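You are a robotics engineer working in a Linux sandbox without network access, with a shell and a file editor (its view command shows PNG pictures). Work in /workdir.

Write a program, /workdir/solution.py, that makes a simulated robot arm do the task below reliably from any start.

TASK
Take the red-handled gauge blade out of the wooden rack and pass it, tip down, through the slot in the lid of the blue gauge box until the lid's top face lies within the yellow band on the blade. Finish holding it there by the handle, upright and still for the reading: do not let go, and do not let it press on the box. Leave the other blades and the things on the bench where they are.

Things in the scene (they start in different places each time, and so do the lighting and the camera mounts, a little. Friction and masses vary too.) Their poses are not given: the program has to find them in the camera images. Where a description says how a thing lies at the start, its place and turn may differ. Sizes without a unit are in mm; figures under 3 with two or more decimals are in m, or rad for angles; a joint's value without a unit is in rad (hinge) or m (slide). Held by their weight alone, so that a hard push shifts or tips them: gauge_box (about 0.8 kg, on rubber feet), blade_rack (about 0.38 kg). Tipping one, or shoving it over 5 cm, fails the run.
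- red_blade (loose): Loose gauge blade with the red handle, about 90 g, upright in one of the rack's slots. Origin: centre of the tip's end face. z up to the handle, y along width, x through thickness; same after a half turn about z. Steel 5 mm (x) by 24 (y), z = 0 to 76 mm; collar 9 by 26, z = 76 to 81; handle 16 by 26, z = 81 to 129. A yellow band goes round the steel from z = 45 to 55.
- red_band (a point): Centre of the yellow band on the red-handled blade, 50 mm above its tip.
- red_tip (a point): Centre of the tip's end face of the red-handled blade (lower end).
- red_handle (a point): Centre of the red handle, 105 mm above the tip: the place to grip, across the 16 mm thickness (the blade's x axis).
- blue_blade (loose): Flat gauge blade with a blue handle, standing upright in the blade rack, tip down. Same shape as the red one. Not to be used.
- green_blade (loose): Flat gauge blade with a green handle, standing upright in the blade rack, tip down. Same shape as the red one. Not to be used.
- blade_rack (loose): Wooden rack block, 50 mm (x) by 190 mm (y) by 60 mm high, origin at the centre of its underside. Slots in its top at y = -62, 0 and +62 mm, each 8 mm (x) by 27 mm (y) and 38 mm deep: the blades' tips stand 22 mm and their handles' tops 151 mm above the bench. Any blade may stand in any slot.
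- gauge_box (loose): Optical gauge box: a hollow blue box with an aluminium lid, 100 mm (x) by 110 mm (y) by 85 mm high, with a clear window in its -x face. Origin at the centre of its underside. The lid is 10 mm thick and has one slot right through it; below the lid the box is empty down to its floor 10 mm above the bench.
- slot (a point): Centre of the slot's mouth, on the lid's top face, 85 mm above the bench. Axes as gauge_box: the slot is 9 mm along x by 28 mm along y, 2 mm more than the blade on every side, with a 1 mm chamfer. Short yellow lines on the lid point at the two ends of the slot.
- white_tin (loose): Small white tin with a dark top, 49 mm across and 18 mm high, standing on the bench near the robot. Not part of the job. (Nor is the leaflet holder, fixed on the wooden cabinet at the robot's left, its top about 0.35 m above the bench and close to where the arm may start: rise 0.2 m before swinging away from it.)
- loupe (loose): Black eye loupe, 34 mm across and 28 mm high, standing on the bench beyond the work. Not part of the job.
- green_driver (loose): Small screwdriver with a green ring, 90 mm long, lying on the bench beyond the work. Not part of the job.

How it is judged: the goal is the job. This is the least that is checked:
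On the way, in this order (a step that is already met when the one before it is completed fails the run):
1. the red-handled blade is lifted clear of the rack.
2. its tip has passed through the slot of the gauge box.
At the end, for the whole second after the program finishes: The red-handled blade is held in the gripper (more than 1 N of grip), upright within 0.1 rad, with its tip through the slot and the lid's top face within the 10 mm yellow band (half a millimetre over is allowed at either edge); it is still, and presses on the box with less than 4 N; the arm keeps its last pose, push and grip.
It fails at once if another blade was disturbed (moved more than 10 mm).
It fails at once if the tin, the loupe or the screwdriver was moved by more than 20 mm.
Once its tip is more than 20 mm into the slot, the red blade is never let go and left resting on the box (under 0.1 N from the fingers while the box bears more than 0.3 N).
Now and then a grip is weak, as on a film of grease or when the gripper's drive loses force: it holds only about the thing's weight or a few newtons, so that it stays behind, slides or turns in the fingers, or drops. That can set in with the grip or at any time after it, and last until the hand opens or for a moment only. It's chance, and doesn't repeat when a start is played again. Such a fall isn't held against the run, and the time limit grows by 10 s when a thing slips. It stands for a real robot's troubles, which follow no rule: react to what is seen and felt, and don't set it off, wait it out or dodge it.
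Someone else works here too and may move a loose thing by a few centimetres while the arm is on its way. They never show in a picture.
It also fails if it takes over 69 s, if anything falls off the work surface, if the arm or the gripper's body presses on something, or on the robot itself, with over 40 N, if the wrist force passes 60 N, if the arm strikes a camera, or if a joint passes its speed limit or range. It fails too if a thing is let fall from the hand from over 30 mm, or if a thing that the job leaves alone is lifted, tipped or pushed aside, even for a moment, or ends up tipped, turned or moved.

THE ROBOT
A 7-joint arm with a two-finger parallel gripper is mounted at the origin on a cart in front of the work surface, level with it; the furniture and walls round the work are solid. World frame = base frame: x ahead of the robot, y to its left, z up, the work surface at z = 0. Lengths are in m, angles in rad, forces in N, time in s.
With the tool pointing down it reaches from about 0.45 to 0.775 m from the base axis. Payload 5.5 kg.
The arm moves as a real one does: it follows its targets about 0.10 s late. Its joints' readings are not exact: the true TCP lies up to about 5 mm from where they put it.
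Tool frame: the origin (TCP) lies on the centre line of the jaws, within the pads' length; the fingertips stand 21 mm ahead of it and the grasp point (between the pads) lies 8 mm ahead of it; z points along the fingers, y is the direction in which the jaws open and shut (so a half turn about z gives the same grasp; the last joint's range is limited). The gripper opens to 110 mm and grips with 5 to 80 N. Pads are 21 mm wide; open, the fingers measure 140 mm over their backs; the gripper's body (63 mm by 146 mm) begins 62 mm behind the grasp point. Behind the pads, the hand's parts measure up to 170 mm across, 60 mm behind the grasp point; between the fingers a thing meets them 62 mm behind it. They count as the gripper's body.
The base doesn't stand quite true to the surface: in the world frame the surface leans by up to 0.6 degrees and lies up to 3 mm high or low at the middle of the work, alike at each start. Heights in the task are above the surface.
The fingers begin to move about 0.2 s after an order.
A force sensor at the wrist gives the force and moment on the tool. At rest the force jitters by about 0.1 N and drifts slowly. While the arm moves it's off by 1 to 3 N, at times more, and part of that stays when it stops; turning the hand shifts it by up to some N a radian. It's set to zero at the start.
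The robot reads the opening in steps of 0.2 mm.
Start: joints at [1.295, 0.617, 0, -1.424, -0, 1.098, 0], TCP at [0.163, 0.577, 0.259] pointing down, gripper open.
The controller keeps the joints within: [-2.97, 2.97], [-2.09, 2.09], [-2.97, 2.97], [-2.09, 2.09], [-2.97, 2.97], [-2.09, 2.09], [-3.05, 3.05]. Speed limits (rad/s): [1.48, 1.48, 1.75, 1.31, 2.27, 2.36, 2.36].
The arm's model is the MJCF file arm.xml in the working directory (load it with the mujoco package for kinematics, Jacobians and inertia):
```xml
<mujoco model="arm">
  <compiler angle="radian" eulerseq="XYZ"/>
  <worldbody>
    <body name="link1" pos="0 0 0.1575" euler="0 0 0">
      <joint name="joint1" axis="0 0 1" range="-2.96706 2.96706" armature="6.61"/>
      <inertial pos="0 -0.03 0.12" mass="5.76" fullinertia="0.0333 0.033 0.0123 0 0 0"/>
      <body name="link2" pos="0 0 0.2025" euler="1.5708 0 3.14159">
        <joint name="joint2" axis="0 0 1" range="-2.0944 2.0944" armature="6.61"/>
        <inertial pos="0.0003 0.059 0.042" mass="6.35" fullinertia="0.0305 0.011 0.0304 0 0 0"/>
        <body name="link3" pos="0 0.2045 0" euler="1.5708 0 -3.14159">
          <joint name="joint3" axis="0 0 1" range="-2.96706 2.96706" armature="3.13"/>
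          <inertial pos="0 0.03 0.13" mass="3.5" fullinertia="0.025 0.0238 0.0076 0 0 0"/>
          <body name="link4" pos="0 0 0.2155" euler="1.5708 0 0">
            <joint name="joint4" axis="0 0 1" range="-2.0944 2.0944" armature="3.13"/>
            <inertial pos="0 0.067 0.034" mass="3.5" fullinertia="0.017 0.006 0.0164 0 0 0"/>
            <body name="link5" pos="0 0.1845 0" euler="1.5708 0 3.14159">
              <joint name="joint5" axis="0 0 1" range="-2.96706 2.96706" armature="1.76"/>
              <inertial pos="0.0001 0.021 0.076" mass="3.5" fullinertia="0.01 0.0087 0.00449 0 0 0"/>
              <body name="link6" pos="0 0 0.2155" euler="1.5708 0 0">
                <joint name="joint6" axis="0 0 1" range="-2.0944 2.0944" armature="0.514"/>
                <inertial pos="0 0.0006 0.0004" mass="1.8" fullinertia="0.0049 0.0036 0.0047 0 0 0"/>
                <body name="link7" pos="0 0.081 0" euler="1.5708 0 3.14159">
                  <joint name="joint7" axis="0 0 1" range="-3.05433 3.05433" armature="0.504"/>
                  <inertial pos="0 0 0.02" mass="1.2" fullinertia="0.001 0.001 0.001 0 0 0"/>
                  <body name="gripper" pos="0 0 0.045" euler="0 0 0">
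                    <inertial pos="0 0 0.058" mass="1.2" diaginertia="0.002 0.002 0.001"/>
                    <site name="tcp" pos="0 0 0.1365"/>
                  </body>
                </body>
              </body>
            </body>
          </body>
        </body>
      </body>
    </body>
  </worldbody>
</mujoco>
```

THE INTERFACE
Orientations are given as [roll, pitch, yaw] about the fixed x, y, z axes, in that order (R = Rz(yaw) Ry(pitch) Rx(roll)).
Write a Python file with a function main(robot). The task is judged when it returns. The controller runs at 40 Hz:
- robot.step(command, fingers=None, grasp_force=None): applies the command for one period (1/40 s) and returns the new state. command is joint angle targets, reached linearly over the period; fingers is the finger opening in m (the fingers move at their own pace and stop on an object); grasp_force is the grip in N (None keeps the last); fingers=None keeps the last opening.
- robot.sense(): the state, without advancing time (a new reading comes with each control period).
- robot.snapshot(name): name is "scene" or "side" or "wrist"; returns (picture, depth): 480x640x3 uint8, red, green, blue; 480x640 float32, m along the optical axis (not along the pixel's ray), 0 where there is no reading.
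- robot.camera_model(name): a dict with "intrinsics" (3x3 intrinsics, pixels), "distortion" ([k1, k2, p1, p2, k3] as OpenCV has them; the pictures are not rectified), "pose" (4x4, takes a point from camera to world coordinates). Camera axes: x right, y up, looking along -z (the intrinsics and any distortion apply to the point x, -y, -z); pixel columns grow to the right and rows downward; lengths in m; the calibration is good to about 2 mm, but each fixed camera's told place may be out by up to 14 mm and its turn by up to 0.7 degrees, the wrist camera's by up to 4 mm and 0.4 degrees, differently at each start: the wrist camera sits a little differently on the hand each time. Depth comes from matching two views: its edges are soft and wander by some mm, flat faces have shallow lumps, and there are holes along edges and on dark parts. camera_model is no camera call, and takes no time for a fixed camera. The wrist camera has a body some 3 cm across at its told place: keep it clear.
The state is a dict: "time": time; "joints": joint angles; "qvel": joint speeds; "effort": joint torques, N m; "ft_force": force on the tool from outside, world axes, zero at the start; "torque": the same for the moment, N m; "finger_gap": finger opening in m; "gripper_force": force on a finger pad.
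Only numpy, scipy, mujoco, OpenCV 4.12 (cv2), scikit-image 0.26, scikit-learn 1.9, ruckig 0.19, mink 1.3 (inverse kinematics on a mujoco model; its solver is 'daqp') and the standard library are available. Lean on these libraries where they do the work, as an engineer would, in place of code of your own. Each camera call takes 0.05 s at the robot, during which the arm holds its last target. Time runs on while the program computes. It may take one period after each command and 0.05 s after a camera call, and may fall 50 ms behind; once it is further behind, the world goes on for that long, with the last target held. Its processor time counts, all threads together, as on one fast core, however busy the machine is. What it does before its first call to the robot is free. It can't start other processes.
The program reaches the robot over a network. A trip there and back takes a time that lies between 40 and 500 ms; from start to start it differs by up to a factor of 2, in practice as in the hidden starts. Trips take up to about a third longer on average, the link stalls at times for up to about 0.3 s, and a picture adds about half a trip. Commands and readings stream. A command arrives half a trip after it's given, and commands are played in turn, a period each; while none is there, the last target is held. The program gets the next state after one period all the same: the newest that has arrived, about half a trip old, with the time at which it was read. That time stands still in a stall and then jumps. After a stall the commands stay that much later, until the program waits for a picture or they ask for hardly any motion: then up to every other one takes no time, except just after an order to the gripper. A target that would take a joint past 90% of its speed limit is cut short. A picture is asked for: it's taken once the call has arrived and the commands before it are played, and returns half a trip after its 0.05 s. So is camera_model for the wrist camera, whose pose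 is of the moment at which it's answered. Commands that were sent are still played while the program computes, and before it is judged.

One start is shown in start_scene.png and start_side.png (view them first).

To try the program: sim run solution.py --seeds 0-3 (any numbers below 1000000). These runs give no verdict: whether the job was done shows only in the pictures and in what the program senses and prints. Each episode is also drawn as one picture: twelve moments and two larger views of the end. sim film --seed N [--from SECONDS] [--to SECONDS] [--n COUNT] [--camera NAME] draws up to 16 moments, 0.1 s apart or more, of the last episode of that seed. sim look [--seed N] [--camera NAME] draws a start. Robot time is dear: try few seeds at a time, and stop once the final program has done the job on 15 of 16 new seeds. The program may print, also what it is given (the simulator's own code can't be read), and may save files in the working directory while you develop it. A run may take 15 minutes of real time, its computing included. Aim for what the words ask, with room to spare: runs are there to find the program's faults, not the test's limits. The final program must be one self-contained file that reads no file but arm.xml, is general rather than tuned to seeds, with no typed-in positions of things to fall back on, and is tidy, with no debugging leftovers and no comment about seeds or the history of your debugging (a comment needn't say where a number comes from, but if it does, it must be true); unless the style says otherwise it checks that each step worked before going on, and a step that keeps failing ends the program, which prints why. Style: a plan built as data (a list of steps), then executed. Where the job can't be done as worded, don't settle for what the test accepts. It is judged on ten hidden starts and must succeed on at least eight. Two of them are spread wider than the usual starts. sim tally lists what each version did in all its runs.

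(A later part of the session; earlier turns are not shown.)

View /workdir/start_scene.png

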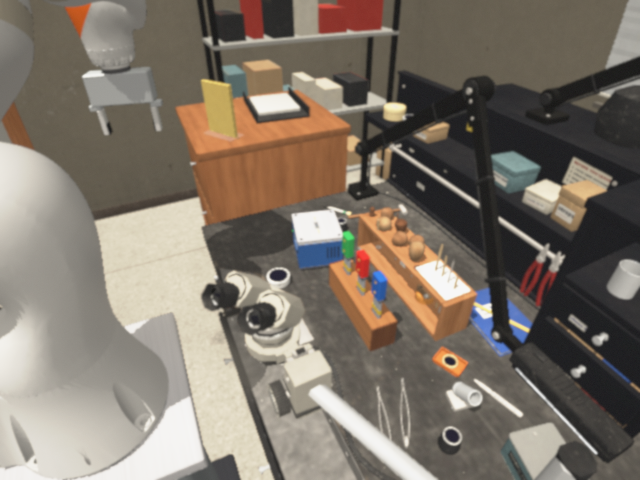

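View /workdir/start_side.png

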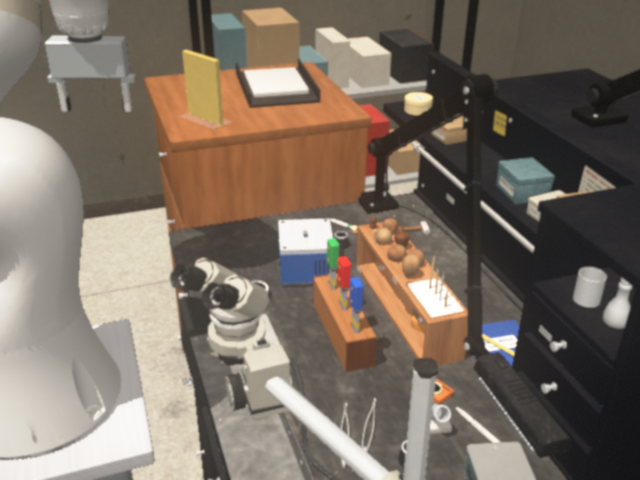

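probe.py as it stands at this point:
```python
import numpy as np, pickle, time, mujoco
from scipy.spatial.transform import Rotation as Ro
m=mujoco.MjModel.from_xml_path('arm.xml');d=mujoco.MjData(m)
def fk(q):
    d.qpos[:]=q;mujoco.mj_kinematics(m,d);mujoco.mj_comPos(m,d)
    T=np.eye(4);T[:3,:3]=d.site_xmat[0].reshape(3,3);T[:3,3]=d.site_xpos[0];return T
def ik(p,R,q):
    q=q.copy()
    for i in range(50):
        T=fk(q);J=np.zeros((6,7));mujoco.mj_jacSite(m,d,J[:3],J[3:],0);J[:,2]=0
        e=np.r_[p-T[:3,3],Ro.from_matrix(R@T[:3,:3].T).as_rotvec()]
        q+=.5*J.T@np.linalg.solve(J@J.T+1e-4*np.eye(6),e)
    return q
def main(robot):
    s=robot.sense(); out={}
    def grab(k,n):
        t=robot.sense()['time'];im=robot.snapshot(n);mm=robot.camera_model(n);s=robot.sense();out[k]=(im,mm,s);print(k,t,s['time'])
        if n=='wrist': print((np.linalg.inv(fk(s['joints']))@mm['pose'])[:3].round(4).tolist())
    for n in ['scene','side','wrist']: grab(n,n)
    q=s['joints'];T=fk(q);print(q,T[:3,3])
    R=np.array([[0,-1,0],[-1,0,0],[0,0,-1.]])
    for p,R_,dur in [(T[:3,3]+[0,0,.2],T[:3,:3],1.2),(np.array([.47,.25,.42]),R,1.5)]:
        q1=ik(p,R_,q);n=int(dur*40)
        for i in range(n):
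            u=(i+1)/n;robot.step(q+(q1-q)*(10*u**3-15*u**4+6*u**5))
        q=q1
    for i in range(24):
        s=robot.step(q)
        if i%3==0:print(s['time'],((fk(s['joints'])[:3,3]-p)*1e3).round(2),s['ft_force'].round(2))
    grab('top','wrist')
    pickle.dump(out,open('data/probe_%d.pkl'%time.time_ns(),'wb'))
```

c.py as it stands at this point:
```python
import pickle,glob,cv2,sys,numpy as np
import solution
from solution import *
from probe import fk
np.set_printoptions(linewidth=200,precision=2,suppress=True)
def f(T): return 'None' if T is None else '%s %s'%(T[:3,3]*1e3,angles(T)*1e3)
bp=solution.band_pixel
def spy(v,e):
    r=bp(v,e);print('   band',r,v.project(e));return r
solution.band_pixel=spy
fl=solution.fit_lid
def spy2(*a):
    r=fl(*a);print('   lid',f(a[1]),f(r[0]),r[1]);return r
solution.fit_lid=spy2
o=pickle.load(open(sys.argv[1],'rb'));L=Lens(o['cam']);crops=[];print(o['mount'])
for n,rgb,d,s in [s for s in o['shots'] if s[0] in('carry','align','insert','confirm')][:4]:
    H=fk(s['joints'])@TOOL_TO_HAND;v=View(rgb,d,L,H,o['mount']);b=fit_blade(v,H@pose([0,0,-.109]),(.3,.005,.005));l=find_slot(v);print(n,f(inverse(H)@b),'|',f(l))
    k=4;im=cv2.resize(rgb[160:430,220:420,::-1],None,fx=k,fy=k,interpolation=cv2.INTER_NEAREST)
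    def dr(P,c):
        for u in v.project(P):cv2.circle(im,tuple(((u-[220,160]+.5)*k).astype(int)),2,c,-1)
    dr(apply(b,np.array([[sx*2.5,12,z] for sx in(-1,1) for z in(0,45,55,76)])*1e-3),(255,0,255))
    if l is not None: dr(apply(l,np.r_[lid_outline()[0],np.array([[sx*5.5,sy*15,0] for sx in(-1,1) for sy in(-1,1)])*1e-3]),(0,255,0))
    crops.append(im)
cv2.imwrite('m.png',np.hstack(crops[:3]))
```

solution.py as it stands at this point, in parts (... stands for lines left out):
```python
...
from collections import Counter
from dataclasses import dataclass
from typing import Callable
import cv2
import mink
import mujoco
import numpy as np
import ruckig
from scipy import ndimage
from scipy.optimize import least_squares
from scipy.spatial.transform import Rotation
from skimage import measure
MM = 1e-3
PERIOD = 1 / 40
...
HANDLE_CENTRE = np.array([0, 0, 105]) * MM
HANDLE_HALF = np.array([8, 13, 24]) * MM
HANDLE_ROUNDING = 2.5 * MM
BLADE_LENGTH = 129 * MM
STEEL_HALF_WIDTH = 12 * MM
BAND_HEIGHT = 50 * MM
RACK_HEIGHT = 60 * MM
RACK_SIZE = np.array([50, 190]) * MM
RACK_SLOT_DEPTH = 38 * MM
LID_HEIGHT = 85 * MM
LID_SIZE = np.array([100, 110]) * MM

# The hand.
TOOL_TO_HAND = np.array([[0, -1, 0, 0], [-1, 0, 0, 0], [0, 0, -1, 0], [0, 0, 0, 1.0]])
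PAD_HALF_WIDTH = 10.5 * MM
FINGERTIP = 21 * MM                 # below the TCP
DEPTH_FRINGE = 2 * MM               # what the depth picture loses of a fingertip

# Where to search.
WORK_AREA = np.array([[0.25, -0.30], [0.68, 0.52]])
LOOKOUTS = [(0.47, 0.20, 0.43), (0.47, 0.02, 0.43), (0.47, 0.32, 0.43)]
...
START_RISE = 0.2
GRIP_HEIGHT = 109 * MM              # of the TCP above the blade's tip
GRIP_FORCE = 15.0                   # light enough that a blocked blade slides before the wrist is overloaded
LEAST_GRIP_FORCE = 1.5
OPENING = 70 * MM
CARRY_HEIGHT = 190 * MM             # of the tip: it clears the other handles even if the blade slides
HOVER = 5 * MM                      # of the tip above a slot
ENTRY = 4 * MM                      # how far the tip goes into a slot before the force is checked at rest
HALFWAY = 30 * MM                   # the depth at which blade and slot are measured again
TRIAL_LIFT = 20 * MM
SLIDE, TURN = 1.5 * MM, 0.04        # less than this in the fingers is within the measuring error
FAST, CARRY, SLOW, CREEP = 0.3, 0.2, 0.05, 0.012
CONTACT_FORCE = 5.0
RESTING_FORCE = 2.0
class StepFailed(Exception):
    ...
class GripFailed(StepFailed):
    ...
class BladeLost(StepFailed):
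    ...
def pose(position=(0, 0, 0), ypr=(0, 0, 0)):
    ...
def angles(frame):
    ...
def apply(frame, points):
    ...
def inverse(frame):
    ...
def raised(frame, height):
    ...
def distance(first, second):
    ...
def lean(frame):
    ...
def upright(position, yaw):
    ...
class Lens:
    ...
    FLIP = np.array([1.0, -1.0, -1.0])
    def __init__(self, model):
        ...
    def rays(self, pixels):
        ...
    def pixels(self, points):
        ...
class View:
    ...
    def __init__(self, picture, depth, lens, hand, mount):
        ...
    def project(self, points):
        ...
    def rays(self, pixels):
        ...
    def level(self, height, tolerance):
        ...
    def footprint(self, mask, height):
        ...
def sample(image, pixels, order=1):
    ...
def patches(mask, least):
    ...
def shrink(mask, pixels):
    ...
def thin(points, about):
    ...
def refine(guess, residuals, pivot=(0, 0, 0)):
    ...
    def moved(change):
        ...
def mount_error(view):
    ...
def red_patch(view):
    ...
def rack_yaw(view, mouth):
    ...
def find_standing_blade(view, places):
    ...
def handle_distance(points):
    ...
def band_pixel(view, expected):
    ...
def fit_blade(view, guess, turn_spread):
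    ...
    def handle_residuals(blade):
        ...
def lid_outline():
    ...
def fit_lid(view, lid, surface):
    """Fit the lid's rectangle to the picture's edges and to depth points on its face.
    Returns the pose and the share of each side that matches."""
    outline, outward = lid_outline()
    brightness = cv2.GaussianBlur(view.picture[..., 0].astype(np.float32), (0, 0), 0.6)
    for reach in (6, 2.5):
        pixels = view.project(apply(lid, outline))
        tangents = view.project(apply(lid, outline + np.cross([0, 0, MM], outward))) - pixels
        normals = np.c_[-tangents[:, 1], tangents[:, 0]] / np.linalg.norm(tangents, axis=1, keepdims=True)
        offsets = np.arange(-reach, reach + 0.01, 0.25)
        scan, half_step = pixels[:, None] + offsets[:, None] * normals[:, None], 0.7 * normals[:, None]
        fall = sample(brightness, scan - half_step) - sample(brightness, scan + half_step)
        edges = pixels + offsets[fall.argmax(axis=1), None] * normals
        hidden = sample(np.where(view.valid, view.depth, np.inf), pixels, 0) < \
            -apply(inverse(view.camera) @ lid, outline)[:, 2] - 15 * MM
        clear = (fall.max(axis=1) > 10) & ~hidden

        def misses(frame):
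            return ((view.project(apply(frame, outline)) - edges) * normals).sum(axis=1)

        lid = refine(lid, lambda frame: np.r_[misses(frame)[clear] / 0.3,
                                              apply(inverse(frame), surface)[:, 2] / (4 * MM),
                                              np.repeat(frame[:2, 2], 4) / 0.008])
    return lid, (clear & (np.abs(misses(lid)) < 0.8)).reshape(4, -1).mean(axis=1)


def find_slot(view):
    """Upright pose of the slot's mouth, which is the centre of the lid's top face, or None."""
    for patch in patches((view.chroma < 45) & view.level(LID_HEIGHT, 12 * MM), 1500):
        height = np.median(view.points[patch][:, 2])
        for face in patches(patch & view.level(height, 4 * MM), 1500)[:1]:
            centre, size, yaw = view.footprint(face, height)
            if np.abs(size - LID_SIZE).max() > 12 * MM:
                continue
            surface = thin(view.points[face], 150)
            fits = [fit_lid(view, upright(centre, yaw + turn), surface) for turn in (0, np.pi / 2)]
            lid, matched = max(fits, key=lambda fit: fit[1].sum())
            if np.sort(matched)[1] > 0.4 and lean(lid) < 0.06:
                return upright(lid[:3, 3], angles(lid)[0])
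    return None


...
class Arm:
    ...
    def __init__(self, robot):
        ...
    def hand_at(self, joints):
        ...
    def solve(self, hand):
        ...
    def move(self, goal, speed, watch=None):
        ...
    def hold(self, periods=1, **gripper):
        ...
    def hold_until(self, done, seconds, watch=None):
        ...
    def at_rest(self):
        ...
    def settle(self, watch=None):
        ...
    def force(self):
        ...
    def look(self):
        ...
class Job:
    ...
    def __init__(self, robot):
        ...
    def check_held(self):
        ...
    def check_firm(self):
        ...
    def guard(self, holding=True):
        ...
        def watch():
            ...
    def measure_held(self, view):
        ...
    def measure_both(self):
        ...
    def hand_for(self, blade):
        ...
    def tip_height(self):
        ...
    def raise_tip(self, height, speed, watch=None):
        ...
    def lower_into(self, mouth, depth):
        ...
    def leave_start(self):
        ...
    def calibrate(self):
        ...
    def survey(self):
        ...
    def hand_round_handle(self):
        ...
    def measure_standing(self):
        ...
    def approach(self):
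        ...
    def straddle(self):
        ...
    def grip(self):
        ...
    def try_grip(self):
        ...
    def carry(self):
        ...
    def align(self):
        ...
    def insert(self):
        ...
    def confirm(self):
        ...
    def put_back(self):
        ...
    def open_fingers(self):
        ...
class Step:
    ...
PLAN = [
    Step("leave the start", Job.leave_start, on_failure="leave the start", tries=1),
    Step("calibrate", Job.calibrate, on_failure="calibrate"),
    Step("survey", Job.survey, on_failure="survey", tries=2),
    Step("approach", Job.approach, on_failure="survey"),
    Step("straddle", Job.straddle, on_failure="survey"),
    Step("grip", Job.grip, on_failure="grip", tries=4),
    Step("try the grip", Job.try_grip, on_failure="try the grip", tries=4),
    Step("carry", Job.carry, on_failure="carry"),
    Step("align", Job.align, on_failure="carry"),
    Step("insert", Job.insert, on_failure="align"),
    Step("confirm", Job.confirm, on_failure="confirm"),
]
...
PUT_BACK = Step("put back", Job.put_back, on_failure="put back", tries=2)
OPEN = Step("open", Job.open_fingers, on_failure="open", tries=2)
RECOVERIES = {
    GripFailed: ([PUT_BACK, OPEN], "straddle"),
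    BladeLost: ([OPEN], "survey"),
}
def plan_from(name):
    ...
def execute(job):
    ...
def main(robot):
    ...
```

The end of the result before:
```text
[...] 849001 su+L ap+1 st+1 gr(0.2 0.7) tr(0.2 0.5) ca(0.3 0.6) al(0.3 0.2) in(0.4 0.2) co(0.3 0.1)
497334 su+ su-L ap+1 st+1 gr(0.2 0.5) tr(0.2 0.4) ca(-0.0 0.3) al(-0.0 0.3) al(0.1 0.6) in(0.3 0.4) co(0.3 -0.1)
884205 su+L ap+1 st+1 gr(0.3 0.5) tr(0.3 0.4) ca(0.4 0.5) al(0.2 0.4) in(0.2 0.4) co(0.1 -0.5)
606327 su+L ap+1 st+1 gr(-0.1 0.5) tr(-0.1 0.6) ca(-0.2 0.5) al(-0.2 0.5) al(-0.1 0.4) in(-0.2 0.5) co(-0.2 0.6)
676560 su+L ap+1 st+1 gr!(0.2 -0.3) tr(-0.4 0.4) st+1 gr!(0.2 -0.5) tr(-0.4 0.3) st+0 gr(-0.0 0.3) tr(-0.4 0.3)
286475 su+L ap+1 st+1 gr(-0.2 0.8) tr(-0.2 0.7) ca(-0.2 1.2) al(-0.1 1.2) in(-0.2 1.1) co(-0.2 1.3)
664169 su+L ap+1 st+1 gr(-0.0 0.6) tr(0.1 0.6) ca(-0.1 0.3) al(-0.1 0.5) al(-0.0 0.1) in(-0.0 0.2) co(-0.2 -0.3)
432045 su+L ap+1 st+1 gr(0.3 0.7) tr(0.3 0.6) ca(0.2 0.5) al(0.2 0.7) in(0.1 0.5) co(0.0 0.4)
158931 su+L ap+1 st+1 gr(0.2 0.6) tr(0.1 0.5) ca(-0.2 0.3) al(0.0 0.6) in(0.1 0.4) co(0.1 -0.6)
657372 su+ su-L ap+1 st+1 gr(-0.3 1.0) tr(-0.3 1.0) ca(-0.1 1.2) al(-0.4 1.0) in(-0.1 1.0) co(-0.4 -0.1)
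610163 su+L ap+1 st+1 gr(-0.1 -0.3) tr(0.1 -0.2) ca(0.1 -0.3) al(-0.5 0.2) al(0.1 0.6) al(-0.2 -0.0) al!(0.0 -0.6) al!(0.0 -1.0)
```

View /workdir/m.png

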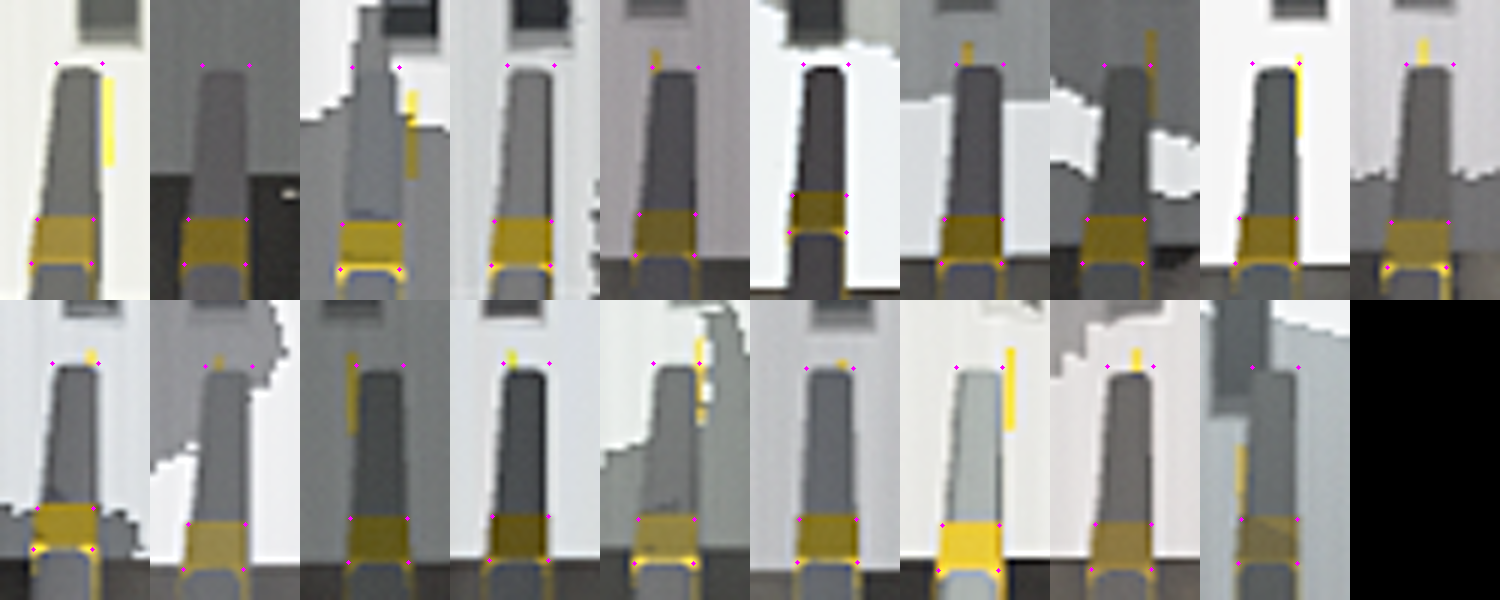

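```bash
cd /workdir; for s in 103 106; do sim run solution.py --seeds $s | grep -v drawn; done; sim run solution.py --seeds 200-215 | grep -v "printed:"
```

```text
seed 103: ran (20.59 s, 0.65 s of it while the program computed)
  peaks (forces smoothed over 0.04 s; joint_speed as a share of its limit): {'wrist_N': 2.86, 'joint_speed': 0.47}; upsets: ['gauge_box was moved 18 mm at 7.8 s']
  printed:
    Holding: band centre +0.1 mm from the lid, 0.2 mm off the slot's centre, lean 0.003 rad, contact 0.3 N, grip 15.0 N.
1 run
seed 106: ran (21.44 s, 0.53 s of it while the program computed)
  peaks (forces smoothed over 0.04 s; joint_speed as a share of its limit): {'wrist_N': 5.59, 'joint_speed': 0.45}
  printed:
    Holding: band centre +0.2 mm from the lid, 0.2 mm off the slot's centre, lean 0.001 rad, contact 0.4 N, grip 15.0 N.
1 run
seed 200: ran (21.27 s, 0.6 s of it while the program computed)
  peaks (forces smoothed over 0.04 s; joint_speed as a share of its limit): {'wrist_N': 3.03, 'joint_speed': 0.42}
    Holding: band centre +0.2 mm from the lid, 0.4 mm off the slot's centre, lean 0.000 rad, contact 0.2 N, grip 15.0 N.
seed 201: ran (24.91 s, 0.86 s of it while the program computed)
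  peaks (forces smoothed over 0.04 s; joint_speed as a share of its limit): {'wrist_N': 2.69, 'joint_speed': 0.42}
    18.5 s, insert: the lid cannot be made out.
    Holding: band centre +0.1 mm from the lid, 0.1 mm off the slot's centre, lean 0.002 rad, contact 0.3 N, grip 15.0 N.
seed 202: ran (20.93 s, 0.68 s of it while the program computed)
  peaks (forces smoothed over 0.04 s; joint_speed as a share of its limit): {'wrist_N': 2.97, 'joint_speed': 0.52}
    Holding: band centre +0.0 mm from the lid, 0.9 mm off the slot's centre, lean 0.010 rad, contact 0.1 N, grip 15.0 N.
seed 203: ran (23.32 s, 0.68 s of it while the program computed)
  peaks (forces smoothed over 0.04 s; joint_speed as a share of its limit): {'wrist_N': 2.76, 'joint_speed': 0.42}; upsets: ['gauge_box was moved 23 mm at 16.7 s']
    Holding: band centre +0.1 mm from the lid, 0.2 mm off the slot's centre, lean 0.001 rad, contact 0.2 N, grip 15.0 N.
seed 204: ran (22.81 s, 0.58 s of it while the program computed)
  peaks (forces smoothed over 0.04 s; joint_speed as a share of its limit): {'wrist_N': 2.98, 'joint_speed': 0.42}
    Holding: band centre -0.1 mm from the lid, 0.7 mm off the slot's centre, lean 0.005 rad, contact 0.2 N, grip 15.0 N.
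seed 205: ran (24.57 s, 0.78 s of it while the program computed)
  peaks (forces smoothed over 0.04 s; joint_speed as a share of its limit): {'wrist_N': 5.47, 'joint_speed': 0.42}; upsets: ['gauge_box was moved 21 mm at 17.5 s']
    Holding: band centre +0.3 mm from the lid, 0.5 mm off the slot's centre, lean 0.001 rad, contact 0.1 N, grip 15.0 N.
seed 206: ran (29.06 s, 0.88 s of it while the program computed)
  peaks (forces smoothed over 0.04 s; joint_speed as a share of its limit): {'wrist_N': 2.67, 'joint_speed': 0.42}; upsets: ['gauge_box was moved 22 mm at 15.8 s']
    19.6 s, insert: the lid cannot be made out.
    23.7 s, insert: the lid cannot be made out.
    27.6 s, insert: the lid cannot be made out.
    Giving up: 'insert' keeps failing.
seed 207: ran (20.85 s, 0.5 s of it while the program computed)
  peaks (forces smoothed over 0.04 s; joint_speed as a share of its limit): {'wrist_N': 2.74, 'joint_speed': 0.42}; upsets: ['gauge_box was moved 16 mm at 8.0 s']
    Holding: band centre -0.0 mm from the lid, 0.9 mm off the slot's centre, lean 0.010 rad, contact 0.4 N, grip 15.0 N.
seed 208: ran (21.99 s, 0.64 s of it while the program computed)
  peaks (forces smoothed over 0.04 s; joint_speed as a share of its limit): {'wrist_N': 2.77, 'joint_speed': 0.44}
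    Holding: band centre +0.0 mm from the lid, 0.1 mm off the slot's centre, lean 0.000 rad, contact 0.1 N, grip 15.0 N.
seed 209: ran (21.29 s, 0.66 s of it while the program computed)
  peaks (forces smoothed over 0.04 s; joint_speed as a share of its limit): {'wrist_N': 2.61, 'joint_speed': 0.46}
    Holding: band centre +0.5 mm from the lid, 0.1 mm off the slot's centre, lean 0.002 rad, contact 0.0 N, grip 15.0 N.
seed 210: ran (22.6 s, 0.7 s of it while the program computed)
  peaks (forces smoothed over 0.04 s; joint_speed as a share of its limit): {'wrist_N': 5.76, 'joint_speed': 0.42}; upsets: ['gauge_box was moved 23 mm at 15.8 s']
    Holding: band centre +0.0 mm from the lid, 1.0 mm off the slot's centre, lean 0.010 rad, contact 0.2 N, grip 15.0 N.
seed 211: ran (35.13 s, 1.27 s of it while the program computed)
  peaks (forces smoothed over 0.04 s; joint_speed as a share of its limit): {'wrist_N': 5.77, 'joint_speed': 0.42}; upsets: ['gauge_box was moved 22 mm at 19.5 s']
    10.8 s, try the grip: the blade slides in the fingers.
    23.7 s, insert: the lid cannot be made out.
    27.7 s, insert: the lid cannot be made out.
    32.8 s, confirm: the lid cannot be made out.
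    33.3 s, confirm: the lid cannot be made out.
    33.7 s, confirm: the lid cannot be made out.
    Giving up: 'confirm' keeps failing.
seed 212: ran (21.52 s, 0.69 s of it while the program computed)
  peaks (forces smoothed over 0.04 s; joint_speed as a share of its limit): {'wrist_N': 2.84, 'joint_speed': 0.42}
    Holding: band centre +0.1 mm from the lid, 0.9 mm off the slot's centre, lean 0.006 rad, contact 0.1 N, grip 15.0 N.
seed 213: ran (20.75 s, 0.67 s of it while the program computed)
  peaks (forces smoothed over 0.04 s; joint_speed as a share of its limit): {'wrist_N': 2.5, 'joint_speed': 0.42}
    Holding: band centre +0.2 mm from the lid, 0.9 mm off the slot's centre, lean 0.012 rad, contact 0.2 N, grip 15.0 N.
seed 214: ran (21.74 s, 0.52 s of it while the program computed)
  peaks (forces smoothed over 0.04 s; joint_speed as a share of its limit): {'wrist_N': 4.31, 'joint_speed': 0.42}; upsets: ['gauge_box was moved 24 mm at 15.0 s']
    Holding: band centre +0.0 mm from the lid, 0.3 mm off the slot's centre, lean 0.001 rad, contact 0.1 N, grip 15.0 N.
seed 215: ran (20.87 s, 0.56 s of it while the program computed)
  peaks (forces smoothed over 0.04 s; joint_speed as a share of its limit): {'wrist_N': 2.78, 'joint_speed': 0.42}; upsets: ['gauge_box was moved 25 mm at 8.1 s']
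    Holding: band centre +0.2 mm from the lid, 0.3 mm off the slot's centre, lean 0.002 rad, contact 0.3 N, grip 15.0 N.
seed 200 drawn, picture: /workdir/pics/film_50_200.png
seed 201 drawn, picture: /workdir/pics/film_50_201.png
seed 202 drawn, picture: /workdir/pics/film_50_202.png
seed 203 drawn, picture: /workdir/pics/film_50_203.png
seed 204 drawn, picture: /workdir/pics/film_50_204.png
seed 205 drawn, picture: /workdir/pics/film_50_205.png
seed 206 drawn, picture: /workdir/pics/film_50_206.png
seed 207 drawn, picture: /workdir/pics/film_50_207.png
seed 208 drawn, picture: /workdir/pics/film_50_208.png
seed 209 drawn, picture: /workdir/pics/film_50_209.png
seed 210 drawn, picture: /workdir/pics/film_50_210.png
seed 211 drawn, picture: /workdir/pics/film_50_211.png
seed 212 drawn, picture: /workdir/pics/film_50_212.png
seed 213 drawn, picture: /workdir/pics/film_50_213.png
seed 214 drawn, picture: /workdir/pics/film_50_214.png
seed 215 drawn, picture: /workdir/pics/film_50_215.png
16 run
```

```bash
cd /workdir; sim run dev.py --seeds 206 | tail -8; f=$(ls data/run_* | tail -1); cat > g.py <<'E'
import pickle,sys,cv2,numpy as np
from solution import *
from probe import fk
o=pickle.load(open(sys.argv[1],'rb'));L=Lens(o['cam']);ims=[]
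for n,rgb,d,s in [s for s in o['shots'] if s[0] in('align','insert','confirm')][:3]:
    v=View(rgb,d,L,fk(s['joints'])@TOOL_TO_HAND,o['mount'])
    p=patches((v.chroma<45)&v.level(LID_HEIGHT,.012),1500)[0];h=np.median(v.points[p][:,2]);f=patches(p&v.level(h,.004),1500)[0];print(n,v.footprint(f,h))
    im=rgb[...,::-1].copy();im[f,1]=255;ims.append(im[140:440,170:470])
cv2.imwrite('m.png',cv2.resize(np.hstack(ims),None,fx=2,fy=2))
E
python g.py $f
```

View /workdir/m.png

```text
    23.6 s, insert: the lid cannot be made out.
    27.6 s, insert: the lid cannot be made out.
    Giving up: 'insert' keeps failing.
    leave the start 0.0 | calibrate 1.2 | survey 3.8 | approach 4.2 | straddle 7.1 | grip 9.0 | try the grip 9.8 | carry 10.8 | align 14.5 | insert 17.6 | align 19.7 | insert 21.5 | align 23.6 | insert 25.5 data/run_1799224940913303693.pkl
    held [-0.1, 0.9, -109.0] [0.002 0.001 0.008] slot [0.498 0.066 0.085] -0.11
    insert max F [0.5 0.6 1.8]
seed 206 drawn, picture: /workdir/pics/film_51_206.png
1 run
align (array([0.49697846, 0.06566849, 0.08437428]), array([0.09968627, 0.1091485 ]), np.float64(3.0348528907833083))
align (array([0.49710894, 0.06611014, 0.08442404]), array([0.09939284, 0.11028741]), np.float64(3.02827954342272))
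insert (array([0.49773979, 0.06641624, 0.08445629]), array([0.09950455, 0.10959047]), np.float64(3.0334206427490638))
```

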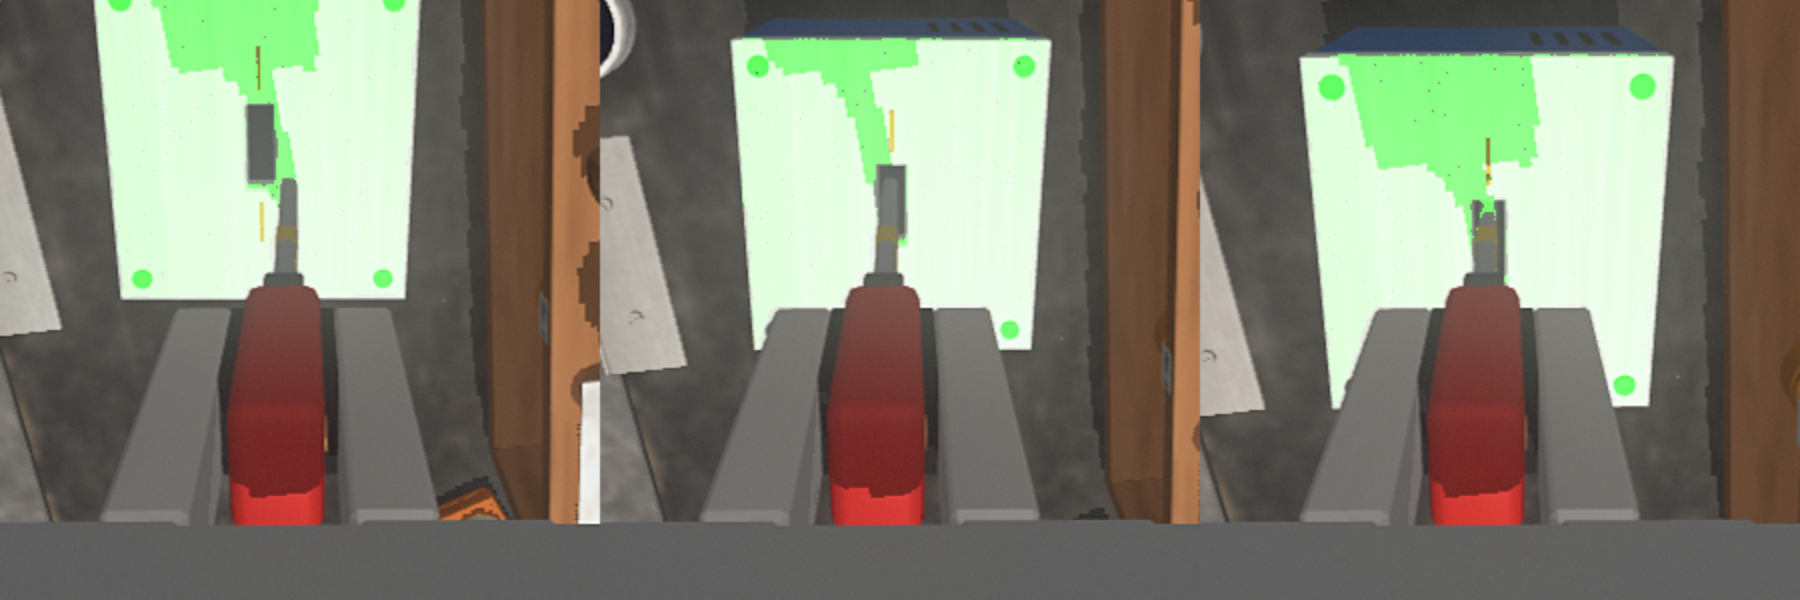

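```bash
cd /workdir; sed -i 's/b=fit_blade(v,H@pose(\[0,0,-.109\]),(.3,.005,.005));/b=fit_blade(v,H@pose([0,0,-.109]),(.3,.005,.005))[0];/' c.py; python c.py $(ls data/run_* | tail -1); python - <<'E'
import pickle,glob,numpy as np
np.set_printoptions(linewidth=200)
o=pickle.load(open(sorted(glob.glob('/workdir/data/run_*'))[-1],'rb'))
n,rgb,d,s=[s for s in o['shots'] if s[0]=='insert'][0]
print(rgb[158:175,250:400:25,0].T);print((d[158:175,250:400:25].T*1e3).round())
E
```

```text
[[ 1.   -0.    0.    0.  ]
 [ 0.    0.95  0.32  0.08]
 [-0.   -0.32  0.95  0.12]
 [ 0.    0.    0.    1.  ]]
   band [313.07 256.04] [[312.97 257.07]]
   lid [504.92  44.84  84.14] [-103.3    0.     0. ] [504.93  44.43  85.1 ] [-107.74    2.55   -1.45] [1.  1.  0.9 1. ]
   lid [504.92  44.84  84.14] [-1674.1     0.      0. ] [502.16  49.71  87.96] [-1678.75   -74.86   417.23] [0.93 0.07 0.97 1.  ]
carry [   0.08    1.09 -108.86] [ 0.32 -0.02 11.02] | [504.93  44.43  85.1 ] [-107.74    0.      0.  ]
   band [312.86 256.12] [[312.98 257.54]]
   lid [496.98  65.67  84.37] [-106.74    0.      0.  ] [497.15  65.59  85.07] [-107.1     7.24   -0.45] [1.   1.   0.73 1.  ]
   lid [496.98  65.67  84.37] [-1677.54     0.       0.  ] [493.63  57.03  79.67] [-1603.89    39.78   125.28] [0.07 0.73 0.13 0.17]
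align [  -0.04    0.87 -108.92] [0.4  0.95 8.74] | [497.15  65.59  85.07] [-107.1    0.     0. ]
   band [312.57 256.04] [[312.94 257.65]]
   lid [497.11  66.11  84.42] [-113.31    0.      0.  ] [497.55  66.11  85.12] [-109.33   -2.68   -0.85] [1.   1.   0.1  0.77]
   lid [497.11  66.11  84.42] [-1684.11     0.       0.  ] [493.29  71.47  84.41] [-1681.55    -3.53    -0.39] [0.9 0.1 0.  1. ]
align [  -0.22    0.96 -108.96] [ 0.49  2.26 10.12] | [497.55  66.11  85.12] [-109.33    0.      0.  ]
   band [312.8  256.08] [[312.98 257.17]]
   lid [497.74  66.42  84.46] [-108.17    0.      0.  ] [497.77  66.66  85.15] [-109.13   -2.22   -2.3 ] [1.  1.  0.1 0.3]
   lid [497.74  66.42  84.46] [-1678.97     0.       0.  ] [497.43  65.28  83.75] [-1784.41    -1.24    -4.2 ] [0.13 0.13 0.13 0.2 ]
insert [  -0.08    0.76 -109.14] [0.48 1.1  7.71] | None
[[ 51  54  55  54  53  57  49  67 113 127 130 135 137 133 134 134 134]
 [ 56  53  55  57  55  57  53  63 116 128 130 139 139 139 140 139 138]
 [ 55  55  55  54  56  60  52  62 115 130 132 141 139 137 138 139 140]
 [ 61  59  59  59  58  60  53  76 133 128 128 137 135 136 137 135 136]
 [ 58  61  58  62  63  65  62  78 131 133 197 235 228 228 228 227 228]
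 [ 59  60  59  65  64  65  64  76 130 137 204 238 232 231 230 230 230]]
[[239. 233. 228. 223. 220. 215. 211. 206. 203. 199. 196. 194. 195. 194. 195. 195. 196.]
 [239. 232. 228. 222. 215. 213. 208. 205. 202. 199. 196. 195. 194. 195. 195. 196. 195.]
 [239. 234. 228. 224. 219. 215. 211. 207. 203. 200. 196. 196. 195. 194. 196. 195. 195.]
 [242. 235. 232. 227. 221. 217. 213. 208. 203. 200. 196. 195. 197. 195. 194. 197. 196.]
 [233. 229. 223. 220. 218. 217. 212. 209. 205. 202. 197. 197. 195. 194. 195. 196. 197.]
 [234. 229. 224. 220. 218. 215. 210. 207. 203. 198. 196. 197. 196. 196. 194. 195. 197.]]
```

```bash
cd /workdir; python - <<'E'
s=open('solution.py').read()
def rep(a,b):
    global s
    assert s.count(a)==1,a
    s=s.replace(a,b)
rep('''LID_SIZE = np.array([100, 110]) * MM
''','''LID_SIZE = np.array([100, 110]) * MM
LID_THICKNESS = 10 * MM
''')
rep('''    outline, outward = lid_outline()
    brightness = cv2.GaussianBlur(view.picture[..., 0].astype(np.float32), (0, 0), 0.6)
''','''    # Where the box's side shows, the sure edge is the lid's lower one, grey against the blue wall.
    # Elsewhere it is the upper one, bright against the bench.
    outline, outward = lid_outline()
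    to_eye = apply(inverse(lid), view.eye) - outline
    wall_shows = (to_eye * outward).sum(axis=1) > 0.03 * to_eye[:, 2]
    outline[wall_shows, 2] = -LID_THICKNESS
    red, _, blue = cv2.split(cv2.GaussianBlur(view.picture.astype(np.float32), (0, 0), 0.6))

    def contrast(pixels):
        return sample(red, pixels) - wall_shows[:, None] * sample(blue, pixels)

''')
rep('fall = sample(brightness, scan - half_step) - sample(brightness, scan + half_step)','fall = contrast(scan - half_step) - contrast(scan + half_step)')
rep('''        hidden = sample(np.where(view.valid, view.depth, np.inf), pixels, 0) < \\
            -apply(inverse(view.camera) @ lid, outline)[:, 2] - 15 * MM
        clear = (fall.max(axis=1) > 10) & ~hidden
''','''        depth = sample(view.depth, pixels, 0)
        hidden = (depth > 0) & (depth < -apply(inverse(view.camera) @ lid, outline)[:, 2] - 20 * MM)
        clear = (fall.max(axis=1) > 8) & ~hidden
''')
rep('''            lid, matched = max(fits, key=lambda fit: fit[1].sum())
            if np.sort(matched)[1] > 0.4 and lean(lid) < 0.06:
                return upright(lid[:3, 3], angles(lid)[0])
''','''            for lid, matched in sorted(fits, key=lambda fit: -fit[1].sum()):
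                if np.sort(matched)[1] > 0.5 and lean(lid) < 0.04:      # the fingers may hide one side
                    return upright(lid[:3, 3], angles(lid)[0])
''')
open('solution.py','w').write(s)
E
cat > h.py <<'E'
import pickle,glob,cv2,sys,numpy as np
import solution
from solution import *
from probe import fk
np.set_printoptions(linewidth=200,precision=1,suppress=True)
fl=solution.fit_lid;F=[]
def spy2(*a):
    r=fl(*a);F.append(r);return r
solution.fit_lid=spy2
for p in sys.argv[1:]:
    o=pickle.load(open(p,'rb'));L=Lens(o['cam']);print(p[-10:-4])
    for n,rgb,d,s in o['shots'][1:10]:
        if n not in('survey','carry','align','insert','confirm'):continue
        F.clear();l=find_slot(View(rgb,d,L,fk(s['joints'])@TOOL_TO_HAND,o['mount']))
        print('  ',n[:3],None if l is None else (l[:3,3]*1e3,round(float(angles(l)[0]),3)),*[(m,round(float(lean(f)),3)) for f,m in F])
E
python h.py data/run_* | sed 's/array//g'
```

```text
573456
   sur (([415.2, 246.1,  85.3]), 0.076) (([1. , 0.8, 1. , 1. ]), 0.005) (([1., 0., 1., 1.]), 0.275)
   car (([417.5, 248. ,  86.4]), 0.076) (([1. , 1. , 0.9, 1. ]), 0.004) (([0.9, 0.1, 0.1, 0. ]), 0.002)
   ali (([418. , 248.6,  86.7]), 0.076) (([1. , 1. , 0.1, 1. ]), 0.004) (([0.9, 0.1, 0. , 1. ]), 0.017)
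   con (([418.3, 249. ,  86.4]), 0.078) (([0.8, 1. , 0.1, 1. ]), 0.006) (([0.9, 0. , 0. , 1. ]), 0.004)
507034
   sur (([470.6, -49.7,  84.7]), -0.079) (([1., 1., 1., 1.]), 0.003) (([1. , 0.9, 1. , 0. ]), 0.183)
   car (([454.7, -26.3,  84. ]), -0.08) (([1. , 1. , 0.9, 1. ]), 0.005) (([0.8, 0. , 0.9, 1. ]), 0.371)
   ali (([455.8, -25.9,  83.7]), -0.079) (([1. , 1. , 0.1, 1. ]), 0.007) (([0.9, 0. , 0. , 1. ]), 0.006)
   con (([456.4, -25.6,  83.6]), -0.08) (([0.9, 1. , 0.1, 1. ]), 0.007) (([0.9, 0. , 0. , 0. ]), 0.006)
024147
   sur (([465.3, 331.4,  87.4]), 0.095) (([1., 1., 1., 1.]), 0.004) (([0.9, 0.1, 0. , 1. ]), 0.001)
   car (([469.1, 332.5,  87.3]), 0.095) (([1. , 1. , 0.9, 1. ]), 0.008) (([0.9, 0.1, 1. , 0. ]), 0.003)
   ali (([469.9, 333.2,  87.3]), 0.097) (([1. , 1. , 0.2, 1. ]), 0.007) (([0.9, 0.1, 0. , 1. ]), 0.002)
   con (([470.3, 333.5,  87.1]), 0.097) (([1. , 1. , 0.1, 1. ]), 0.008) (([0.1, 0. , 0. , 0.4]), 0.017)
708641
   sur (([466.3, -33.9,  84.3]), -0.273) (([0.9, 1. , 1. , 1. ]), 0.001) (([0.8, 0.5, 0.3, 0.6]), 0.309)
   sur (([463.9, -33.1,  84. ]), -0.278) (([1., 1., 1., 1.]), 0.003) (([0.5, 0. , 1. , 1. ]), 0.361)
   car (([463.4, -32.5,  83.8]), -0.277) (([1. , 1. , 0.9, 1. ]), 0.003) (([0.8, 0.1, 1. , 0.8]), 0.437)
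   ali (([480.4, -41.1,  83.4]), -0.276) (([0.8, 1. , 0.3, 1. ]), 0.003) (([0.8, 0. , 0.3, 1. ]), 0.297)
   ali (([480.3, -41.3,  83.5]), -0.277) (([1. , 1. , 0.2, 1. ]), 0.002) (([0.9, 0. , 0.1, 0.4]), 0.237)
236511
   sur (([489.1, -51.5,  84.2]), -0.27) (([0.5, 1. , 1. , 1. ]), 0.003) (([0.8, 0.9, 0.3, 1. ]), 0.243)
   car (([485. , -49.6,  83.3]), -0.281) (([1. , 1. , 0.9, 0.9]), 0.003) (([0.9, 0.1, 0. , 1. ]), 0.0)
   ali (([486. , -49. ,  83.2]), -0.278) (([1. , 1. , 0.1, 1. ]), 0.004) (([0. , 0.1, 1. , 1. ]), 0.303)
   ins (([486.3, -48.9,  83.3]), -0.279) (([1. , 1. , 0.1, 1. ]), 0.007) (([0. , 0.1, 0. , 1. ]), 0.004)
151801
   sur (([457.1, -41.9,  85. ]), 0.144) (([1., 1., 1., 1.]), 0.012) (([0.9, 0.6, 0.5, 0.3]), 0.276)
   car (([454.3, -40.9,  83.2]), 0.147) (([1. , 1. , 0.9, 1. ]), 0.003) (([0.9, 0.1, 0. , 0.7]), 0.002)
   ali (([454.8, -40.8,  82.8]), 0.145) (([1. , 1. , 0.1, 1. ]), 0.003) (([0.8, 0. , 1. , 1. ]), 0.004)
   ins (([455. , -40.6,  82.7]), 0.146) (([0.8, 1. , 0.1, 1. ]), 0.007) (([0.9, 0.1, 0. , 1. ]), 0.002)
   con (([455.1, -40.5,  82.7]), 0.147) (([0.8, 1. , 0.1, 1. ]), 0.008) (([0. , 0. , 0.1, 0.1]), 0.036)
372953
   sur (([447.5, -16.4,  86. ]), -0.084) (([1., 1., 1., 1.]), 0.004) (([0.5, 0.8, 1. , 0. ]), 0.186)
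   car (([444.4, -14.4,  84.6]), -0.084) (([0.8, 1. , 0.9, 0.9]), 0.009) (([0.8, 0.1, 0. , 1. ]), 0.003)
   ali (([445.3, -13.9,  84.2]), -0.085) (([0.5, 1. , 0.1, 1. ]), 0.007) (([0.8, 0. , 0.1, 0.7]), 0.245)
   ins (([445.6, -13.7,  84.3]), -0.084) (([0.6, 1. , 0.1, 1. ]), 0.01) (([0.9, 0.1, 0. , 1. ]), 0.006)
   con (([445.8, -13.6,  84.3]), -0.083) (([0.6, 1. , 0.1, 1. ]), 0.009) (([0.8, 0.1, 0.1, 0.9]), 0.006)
627067
   sur (([378.9, 313.1,  86.6]), -0.178) (([1., 1., 1., 1.]), 0.008) (([0. , 1. , 0.9, 1. ]), 0.279)
   car (([381.2, 316.3,  86.9]), -0.18) (([1. , 1. , 0.8, 0.9]), 0.005) (([0.2, 0.9, 1. , 0. ]), 0.004)
   ali (([381.4, 317. ,  86.3]), -0.177) (([1. , 1. , 0.2, 1. ]), 0.002) (([0. , 0.9, 1. , 0. ]), 0.003)
   ins (([381.6, 317.3,  86.3]), -0.177) (([1. , 1. , 0.4, 1. ]), 0.007) (([0.2, 0. , 0.2, 0. ]), 0.001)
   sur (([379. , 313.1,  86.7]), -0.179) (([1., 1., 1., 1.]), 0.009) (([0. , 1. , 0.9, 1. ]), 0.277)
944980
   sur (([512.7, 260. ,  86.3]), 0.079) (([1., 1., 1., 1.]), 0.004) (([1., 0., 1., 1.]), 0.314)
   car (([514.5, 260.4,  86.7]), 0.079) (([1. , 1. , 0.9, 0.9]), 0.002) (([0.9, 0.1, 0.9, 0.1]), 0.0)
   ali (([514.8, 261.2,  86.5]), 0.08) (([1. , 1. , 0.2, 1. ]), 0.004) (([0. , 0.2, 0.1, 1. ]), 0.207)
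   ins (([515. , 261.3,  86.3]), 0.081) (([1. , 1. , 0.1, 1. ]), 0.005) (([0.9, 0.1, 0. , 1. ]), 0.005)
   con (([515.1, 261.4,  86.2]), 0.081) (([1. , 1. , 0.1, 1. ]), 0.005) (([0.9, 0.1, 0. , 0.9]), 0.004)
849001
   sur (([464.7, -32.9,  84.3]), -0.307) (([0.8, 1. , 1. , 1. ]), 0.007) (([0.5, 1. , 0.3, 0.6]), 0.277)
   car (([462. , -31.3,  83.8]), -0.313) (([1. , 1. , 0.8, 1. ]), 0.003) (([0.9, 0.2, 0. , 1. ]), 0.006)
   ali (([462.5, -31.1,  83.5]), -0.311) (([1. , 1. , 0.2, 1. ]), 0.008) (([0.9, 0.1, 0. , 1. ]), 0.008)
   ins (([462.6, -30.9,  83.5]), -0.312) (([1. , 1. , 0.2, 0.9]), 0.004) (([0.8, 0.1, 1. , 0. ]), 0.01)
   con (([462.7, -30.8,  83.5]), -0.313) (([1. , 1. , 0.2, 0.9]), 0.007) (([0.1, 0.1, 0. , 0.1]), 0.009)
497334
   sur (([461.9,  -0.9,  85.1]), -0.129) (([1., 1., 1., 1.]), 0.003) (([0.7, 0.9, 1. , 0. ]), 0.204)
   sur (([458.4,  -0.2,  84.5]), -0.13) (([1. , 1. , 0.9, 1. ]), 0.0) (([0.9, 0.1, 1. , 0. ]), 0.001)
   car (([458.2,   0.2,  84. ]), -0.129) (([1. , 1. , 0.9, 1. ]), 0.004) (([0.9, 0.1, 0. , 1. ]), 0.001)
   ali (([434.1,   8.2,  83.8]), -0.13) (([1. , 0.9, 0.3, 1. ]), 0.002) (([0.9, 0. , 0.1, 1. ]), 0.008)
   ali (([434.3,   8.8,  83.7]), -0.13) (([0.9, 1. , 0.2, 0.9]), 0.005) (([0.9, 0. , 0. , 1. ]), 0.005)
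884205
   sur (([503.3, -34.2,  84.2]), -0.25) (([0.9, 1. , 1. , 1. ]), 0.006) (([0.7, 0.6, 0.3, 0.9]), 0.319)
   car (([499.3, -34.2,  83.3]), -0.251) (([1. , 1. , 0.9, 1. ]), 0.013) (([0.9, 0.1, 1. , 1. ]), 0.418)
   ali (([499.6, -33.7,  83. ]), -0.25) (([1. , 1. , 0.2, 1. ]), 0.004) (([0.9, 0. , 0. , 1. ]), 0.0)
   ins (([499.7, -33.7,  82.9]), -0.25) (([1. , 1. , 0.1, 1. ]), 0.003) (([0.1, 0.1, 0. , 0.2]), 0.015)
   con (([499.7, -33.7,  82.8]), -0.25) (([1. , 1. , 0.1, 1. ]), 0.007) (([0. , 0.1, 0. , 0.3]), 0.002)
606327
   sur (([458.6, -57.8,  85.3]), 0.019) (([1., 1., 1., 1.]), 0.012) (([0.9, 0.9, 0. , 0.5]), 0.16)
   car (([453.5, -56.7,  83.7]), 0.021) (([1. , 1. , 0.9, 0.9]), 0.005) (([0.9, 0.1, 0. , 0. ]), 0.002)
   ali (([476.3, -37.1,  83.1]), 0.021) (([1. , 1. , 0.7, 0.9]), 0.006) (([0. , 0.7, 0. , 1. ]), 0.005)
   ali (([476.7, -37.5,  83.4]), 0.02) (([1. , 1. , 0.1, 0.9]), 0.006) (([0.9, 0. , 0. , 1. ]), 0.0)
   ins (([477. , -37.5,  83.3]), 0.022) (([1. , 1. , 0.1, 1. ]), 0.007) (([0.9, 0.1, 0. , 0. ]), 0.007)
676560
   sur (([525.2, 299.5,  85.8]), -0.018) (([1., 1., 1., 1.]), 0.003) (([0. , 0.9, 1. , 1. ]), 0.297)
286475
   sur (([492. , -29.6,  83.8]), 0.18) (([1., 1., 1., 1.]), 0.011) (([0.8, 0.5, 0.4, 0.3]), 0.278)
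   car (([488.1, -29. ,  84.1]), 0.18) (([1. , 1. , 0.9, 0.9]), 0.003) (([0.9, 0.1, 1. , 0.1]), 0.004)
   ali (([489.3, -28.9,  84. ]), 0.181) (([1. , 1. , 0.2, 1. ]), 0.01) (([0.4, 0. , 1. , 0.8]), 0.348)
   ins (([489.7, -29.2,  83.9]), 0.18) (([1. , 1. , 0.1, 1. ]), 0.013) (([0.9, 0.1, 0. , 1. ]), 0.008)
   con (([489.9, -29.1,  83.8]), 0.181) (([1. , 1. , 0.1, 1. ]), 0.014) (([0. , 0.1, 0. , 0.4]), 0.003)
664169
   sur (([416.8, 295.9,  86.9]), -0.265) (([1., 1., 1., 1.]), 0.006) (([0., 1., 1., 1.]), 0.297)
   car (([418.4, 297.1,  86.3]), -0.265) (([1. , 1. , 0.9, 0.9]), 0.008) (([0.1, 0.9, 1. , 0. ]), 0.009)
   ali (([403.7, 275.2,  86.3]), -0.263) (([0.9, 0.9, 0. , 1. ]), 0.004) (([0. , 0.9, 1. , 0. ]), 0.004)
   ali (([403.4, 275.4,  85.8]), -0.263) (([0.9, 1. , 0.1, 1. ]), 0.007) (([0. , 0.4, 0.8, 1. ]), 0.299)
   ins (([403.5, 275.7,  85.6]), -0.263) (([0.9, 1. , 0.2, 1. ]), 0.007) (([0. , 0.9, 1. , 0.1]), 0.01)
432045
   sur (([548.2, 287.3,  87.1]), -0.112) (([0.9, 1. , 1. , 1. ]), 0.002) (([0. , 1. , 1. , 0.8]), 0.318)
   car (([549.4, 286.7,  86.7]), -0.111) (([1. , 1. , 0.9, 1. ]), 0.013) (([0. , 0.9, 0.8, 0. ]), 0.0)
   ali (([549.5, 287.3,  86.7]), -0.11) (([1. , 1. , 0.1, 1. ]), 0.004) (([0. , 0.9, 1. , 0. ]), 0.007)
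   ins (([549.5, 287.4,  86.5]), -0.109) (([1. , 1. , 0.1, 1. ]), 0.007) (([0.1, 0.9, 0.1, 0. ]), 0.009)
   con (([549.4, 287.4,  86.4]), -0.111) (([1. , 1. , 0.1, 1. ]), 0.006) (([0. , 0. , 0.1, 0. ]), 0.0)
158931
   sur (([463.4, 310.7,  87.2]), 0.011) (([1., 1., 1., 1.]), 0.002) (([0.9, 0.1, 0. , 1. ]), 0.001)
   car (([465.8, 311.4,  86.9]), 0.012) (([1. , 1. , 0.9, 0.9]), 0.009) (([0.9, 0.1, 0. , 0.7]), 0.002)
   ali (([466.2, 311.6,  86.6]), 0.013) (([1. , 1. , 0.2, 1. ]), 0.008) (([0.9, 0. , 1. , 0.4]), 0.273)
   ins (([466.3, 311.6,  86.4]), 0.013) (([1. , 1. , 0.1, 1. ]), 0.007) (([0.9, 0.1, 0. , 1. ]), 0.002)
   con (([466.4, 311.8,  86.3]), 0.013) (([1. , 1. , 0.1, 1. ]), 0.011) (([0.1, 0.2, 0.1, 0. ]), 0.002)
657372
   sur (([468.9, -47.5,  83.2]), 0.217) (([1. , 0.8, 1. , 1. ]), 0.007) (([0.6, 1. , 0.4, 0.2]), 0.257)
   sur (([465. , -46.7,  83.2]), 0.219) (([1., 1., 1., 1.]), 0.003) (([0.5, 0.1, 1. , 1. ]), 0.364)
   car (([464.4, -46.2,  83.4]), 0.216) (([1. , 1. , 0.9, 1. ]), 0.003) (([0.9, 0.1, 1. , 0. ]), 0.003)
   ali (([465.2, -46.3,  83.3]), 0.217) (([1. , 1. , 0.1, 1. ]), 0.007) (([0. , 0.1, 0. , 1. ]), 0.003)
   ins (([465.6, -46.2,  83.2]), 0.218) (([1. , 1. , 0.1, 1. ]), 0.009) (([0. , 0.1, 0. , 0. ]), 0.002)
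610163
   sur (([476.4, -19.6,  84.9]), 0.249) (([1. , 0.8, 1. , 1. ]), 0.005) (([0.4, 1. , 0.5, 0.1]), 0.289)
   car (([474. , -35.5,  83.8]), 0.25) (([1. , 1. , 0.9, 1. ]), 0.01) (([0.9, 0.1, 0.8, 0.6]), 0.421)
   ali (([474.3, -34.7,  83.6]), 0.252) (([1. , 1. , 0.1, 0.9]), 0.005) (([0.9, 0.1, 0. , 1. ]), 0.008)
   ali (([474.4, -35.3,  83.5]), 0.252) (([1. , 1. , 0.1, 1. ]), 0.007) (([0.9, 0. , 0. , 1. ]), 0.007)
   ali (([474.3, -34.7,  83.6]), 0.252) (([1. , 1. , 0.1, 0.9]), 0.007) (([0.6, 0. , 1. , 1. ]), 0.308)
303693
   sur (([507.8,  43.7,  85.6]), -0.107) (([1., 1., 1., 1.]), 0.004) (([0.5, 0.2, 0.6, 1. ]), 0.328)
   car (([504.9,  44. ,  84.7]), -0.108) (([1. , 1. , 0.9, 1. ]), 0.006) (([0.9, 0.2, 0. , 1. ]), 0.003)
   ali (([497.2,  65.6,  85.1]), -0.107) (([1. , 1. , 0.7, 1. ]), 0.007) (([0. , 0.4, 0.1, 1. ]), 0.218)
   ali (([497.5,  65.5,  85. ]), -0.108) (([1. , 1. , 0.1, 1. ]), 0.004) (([0.9, 0. , 0. , 1. ]), 0.003)
   ins (([497.8,  65.7,  85. ]), -0.107) (([1. , 1. , 0.1, 1. ]), 0.006) (([0.1, 0.1, 0.1, 0.2]), 0.004)
```

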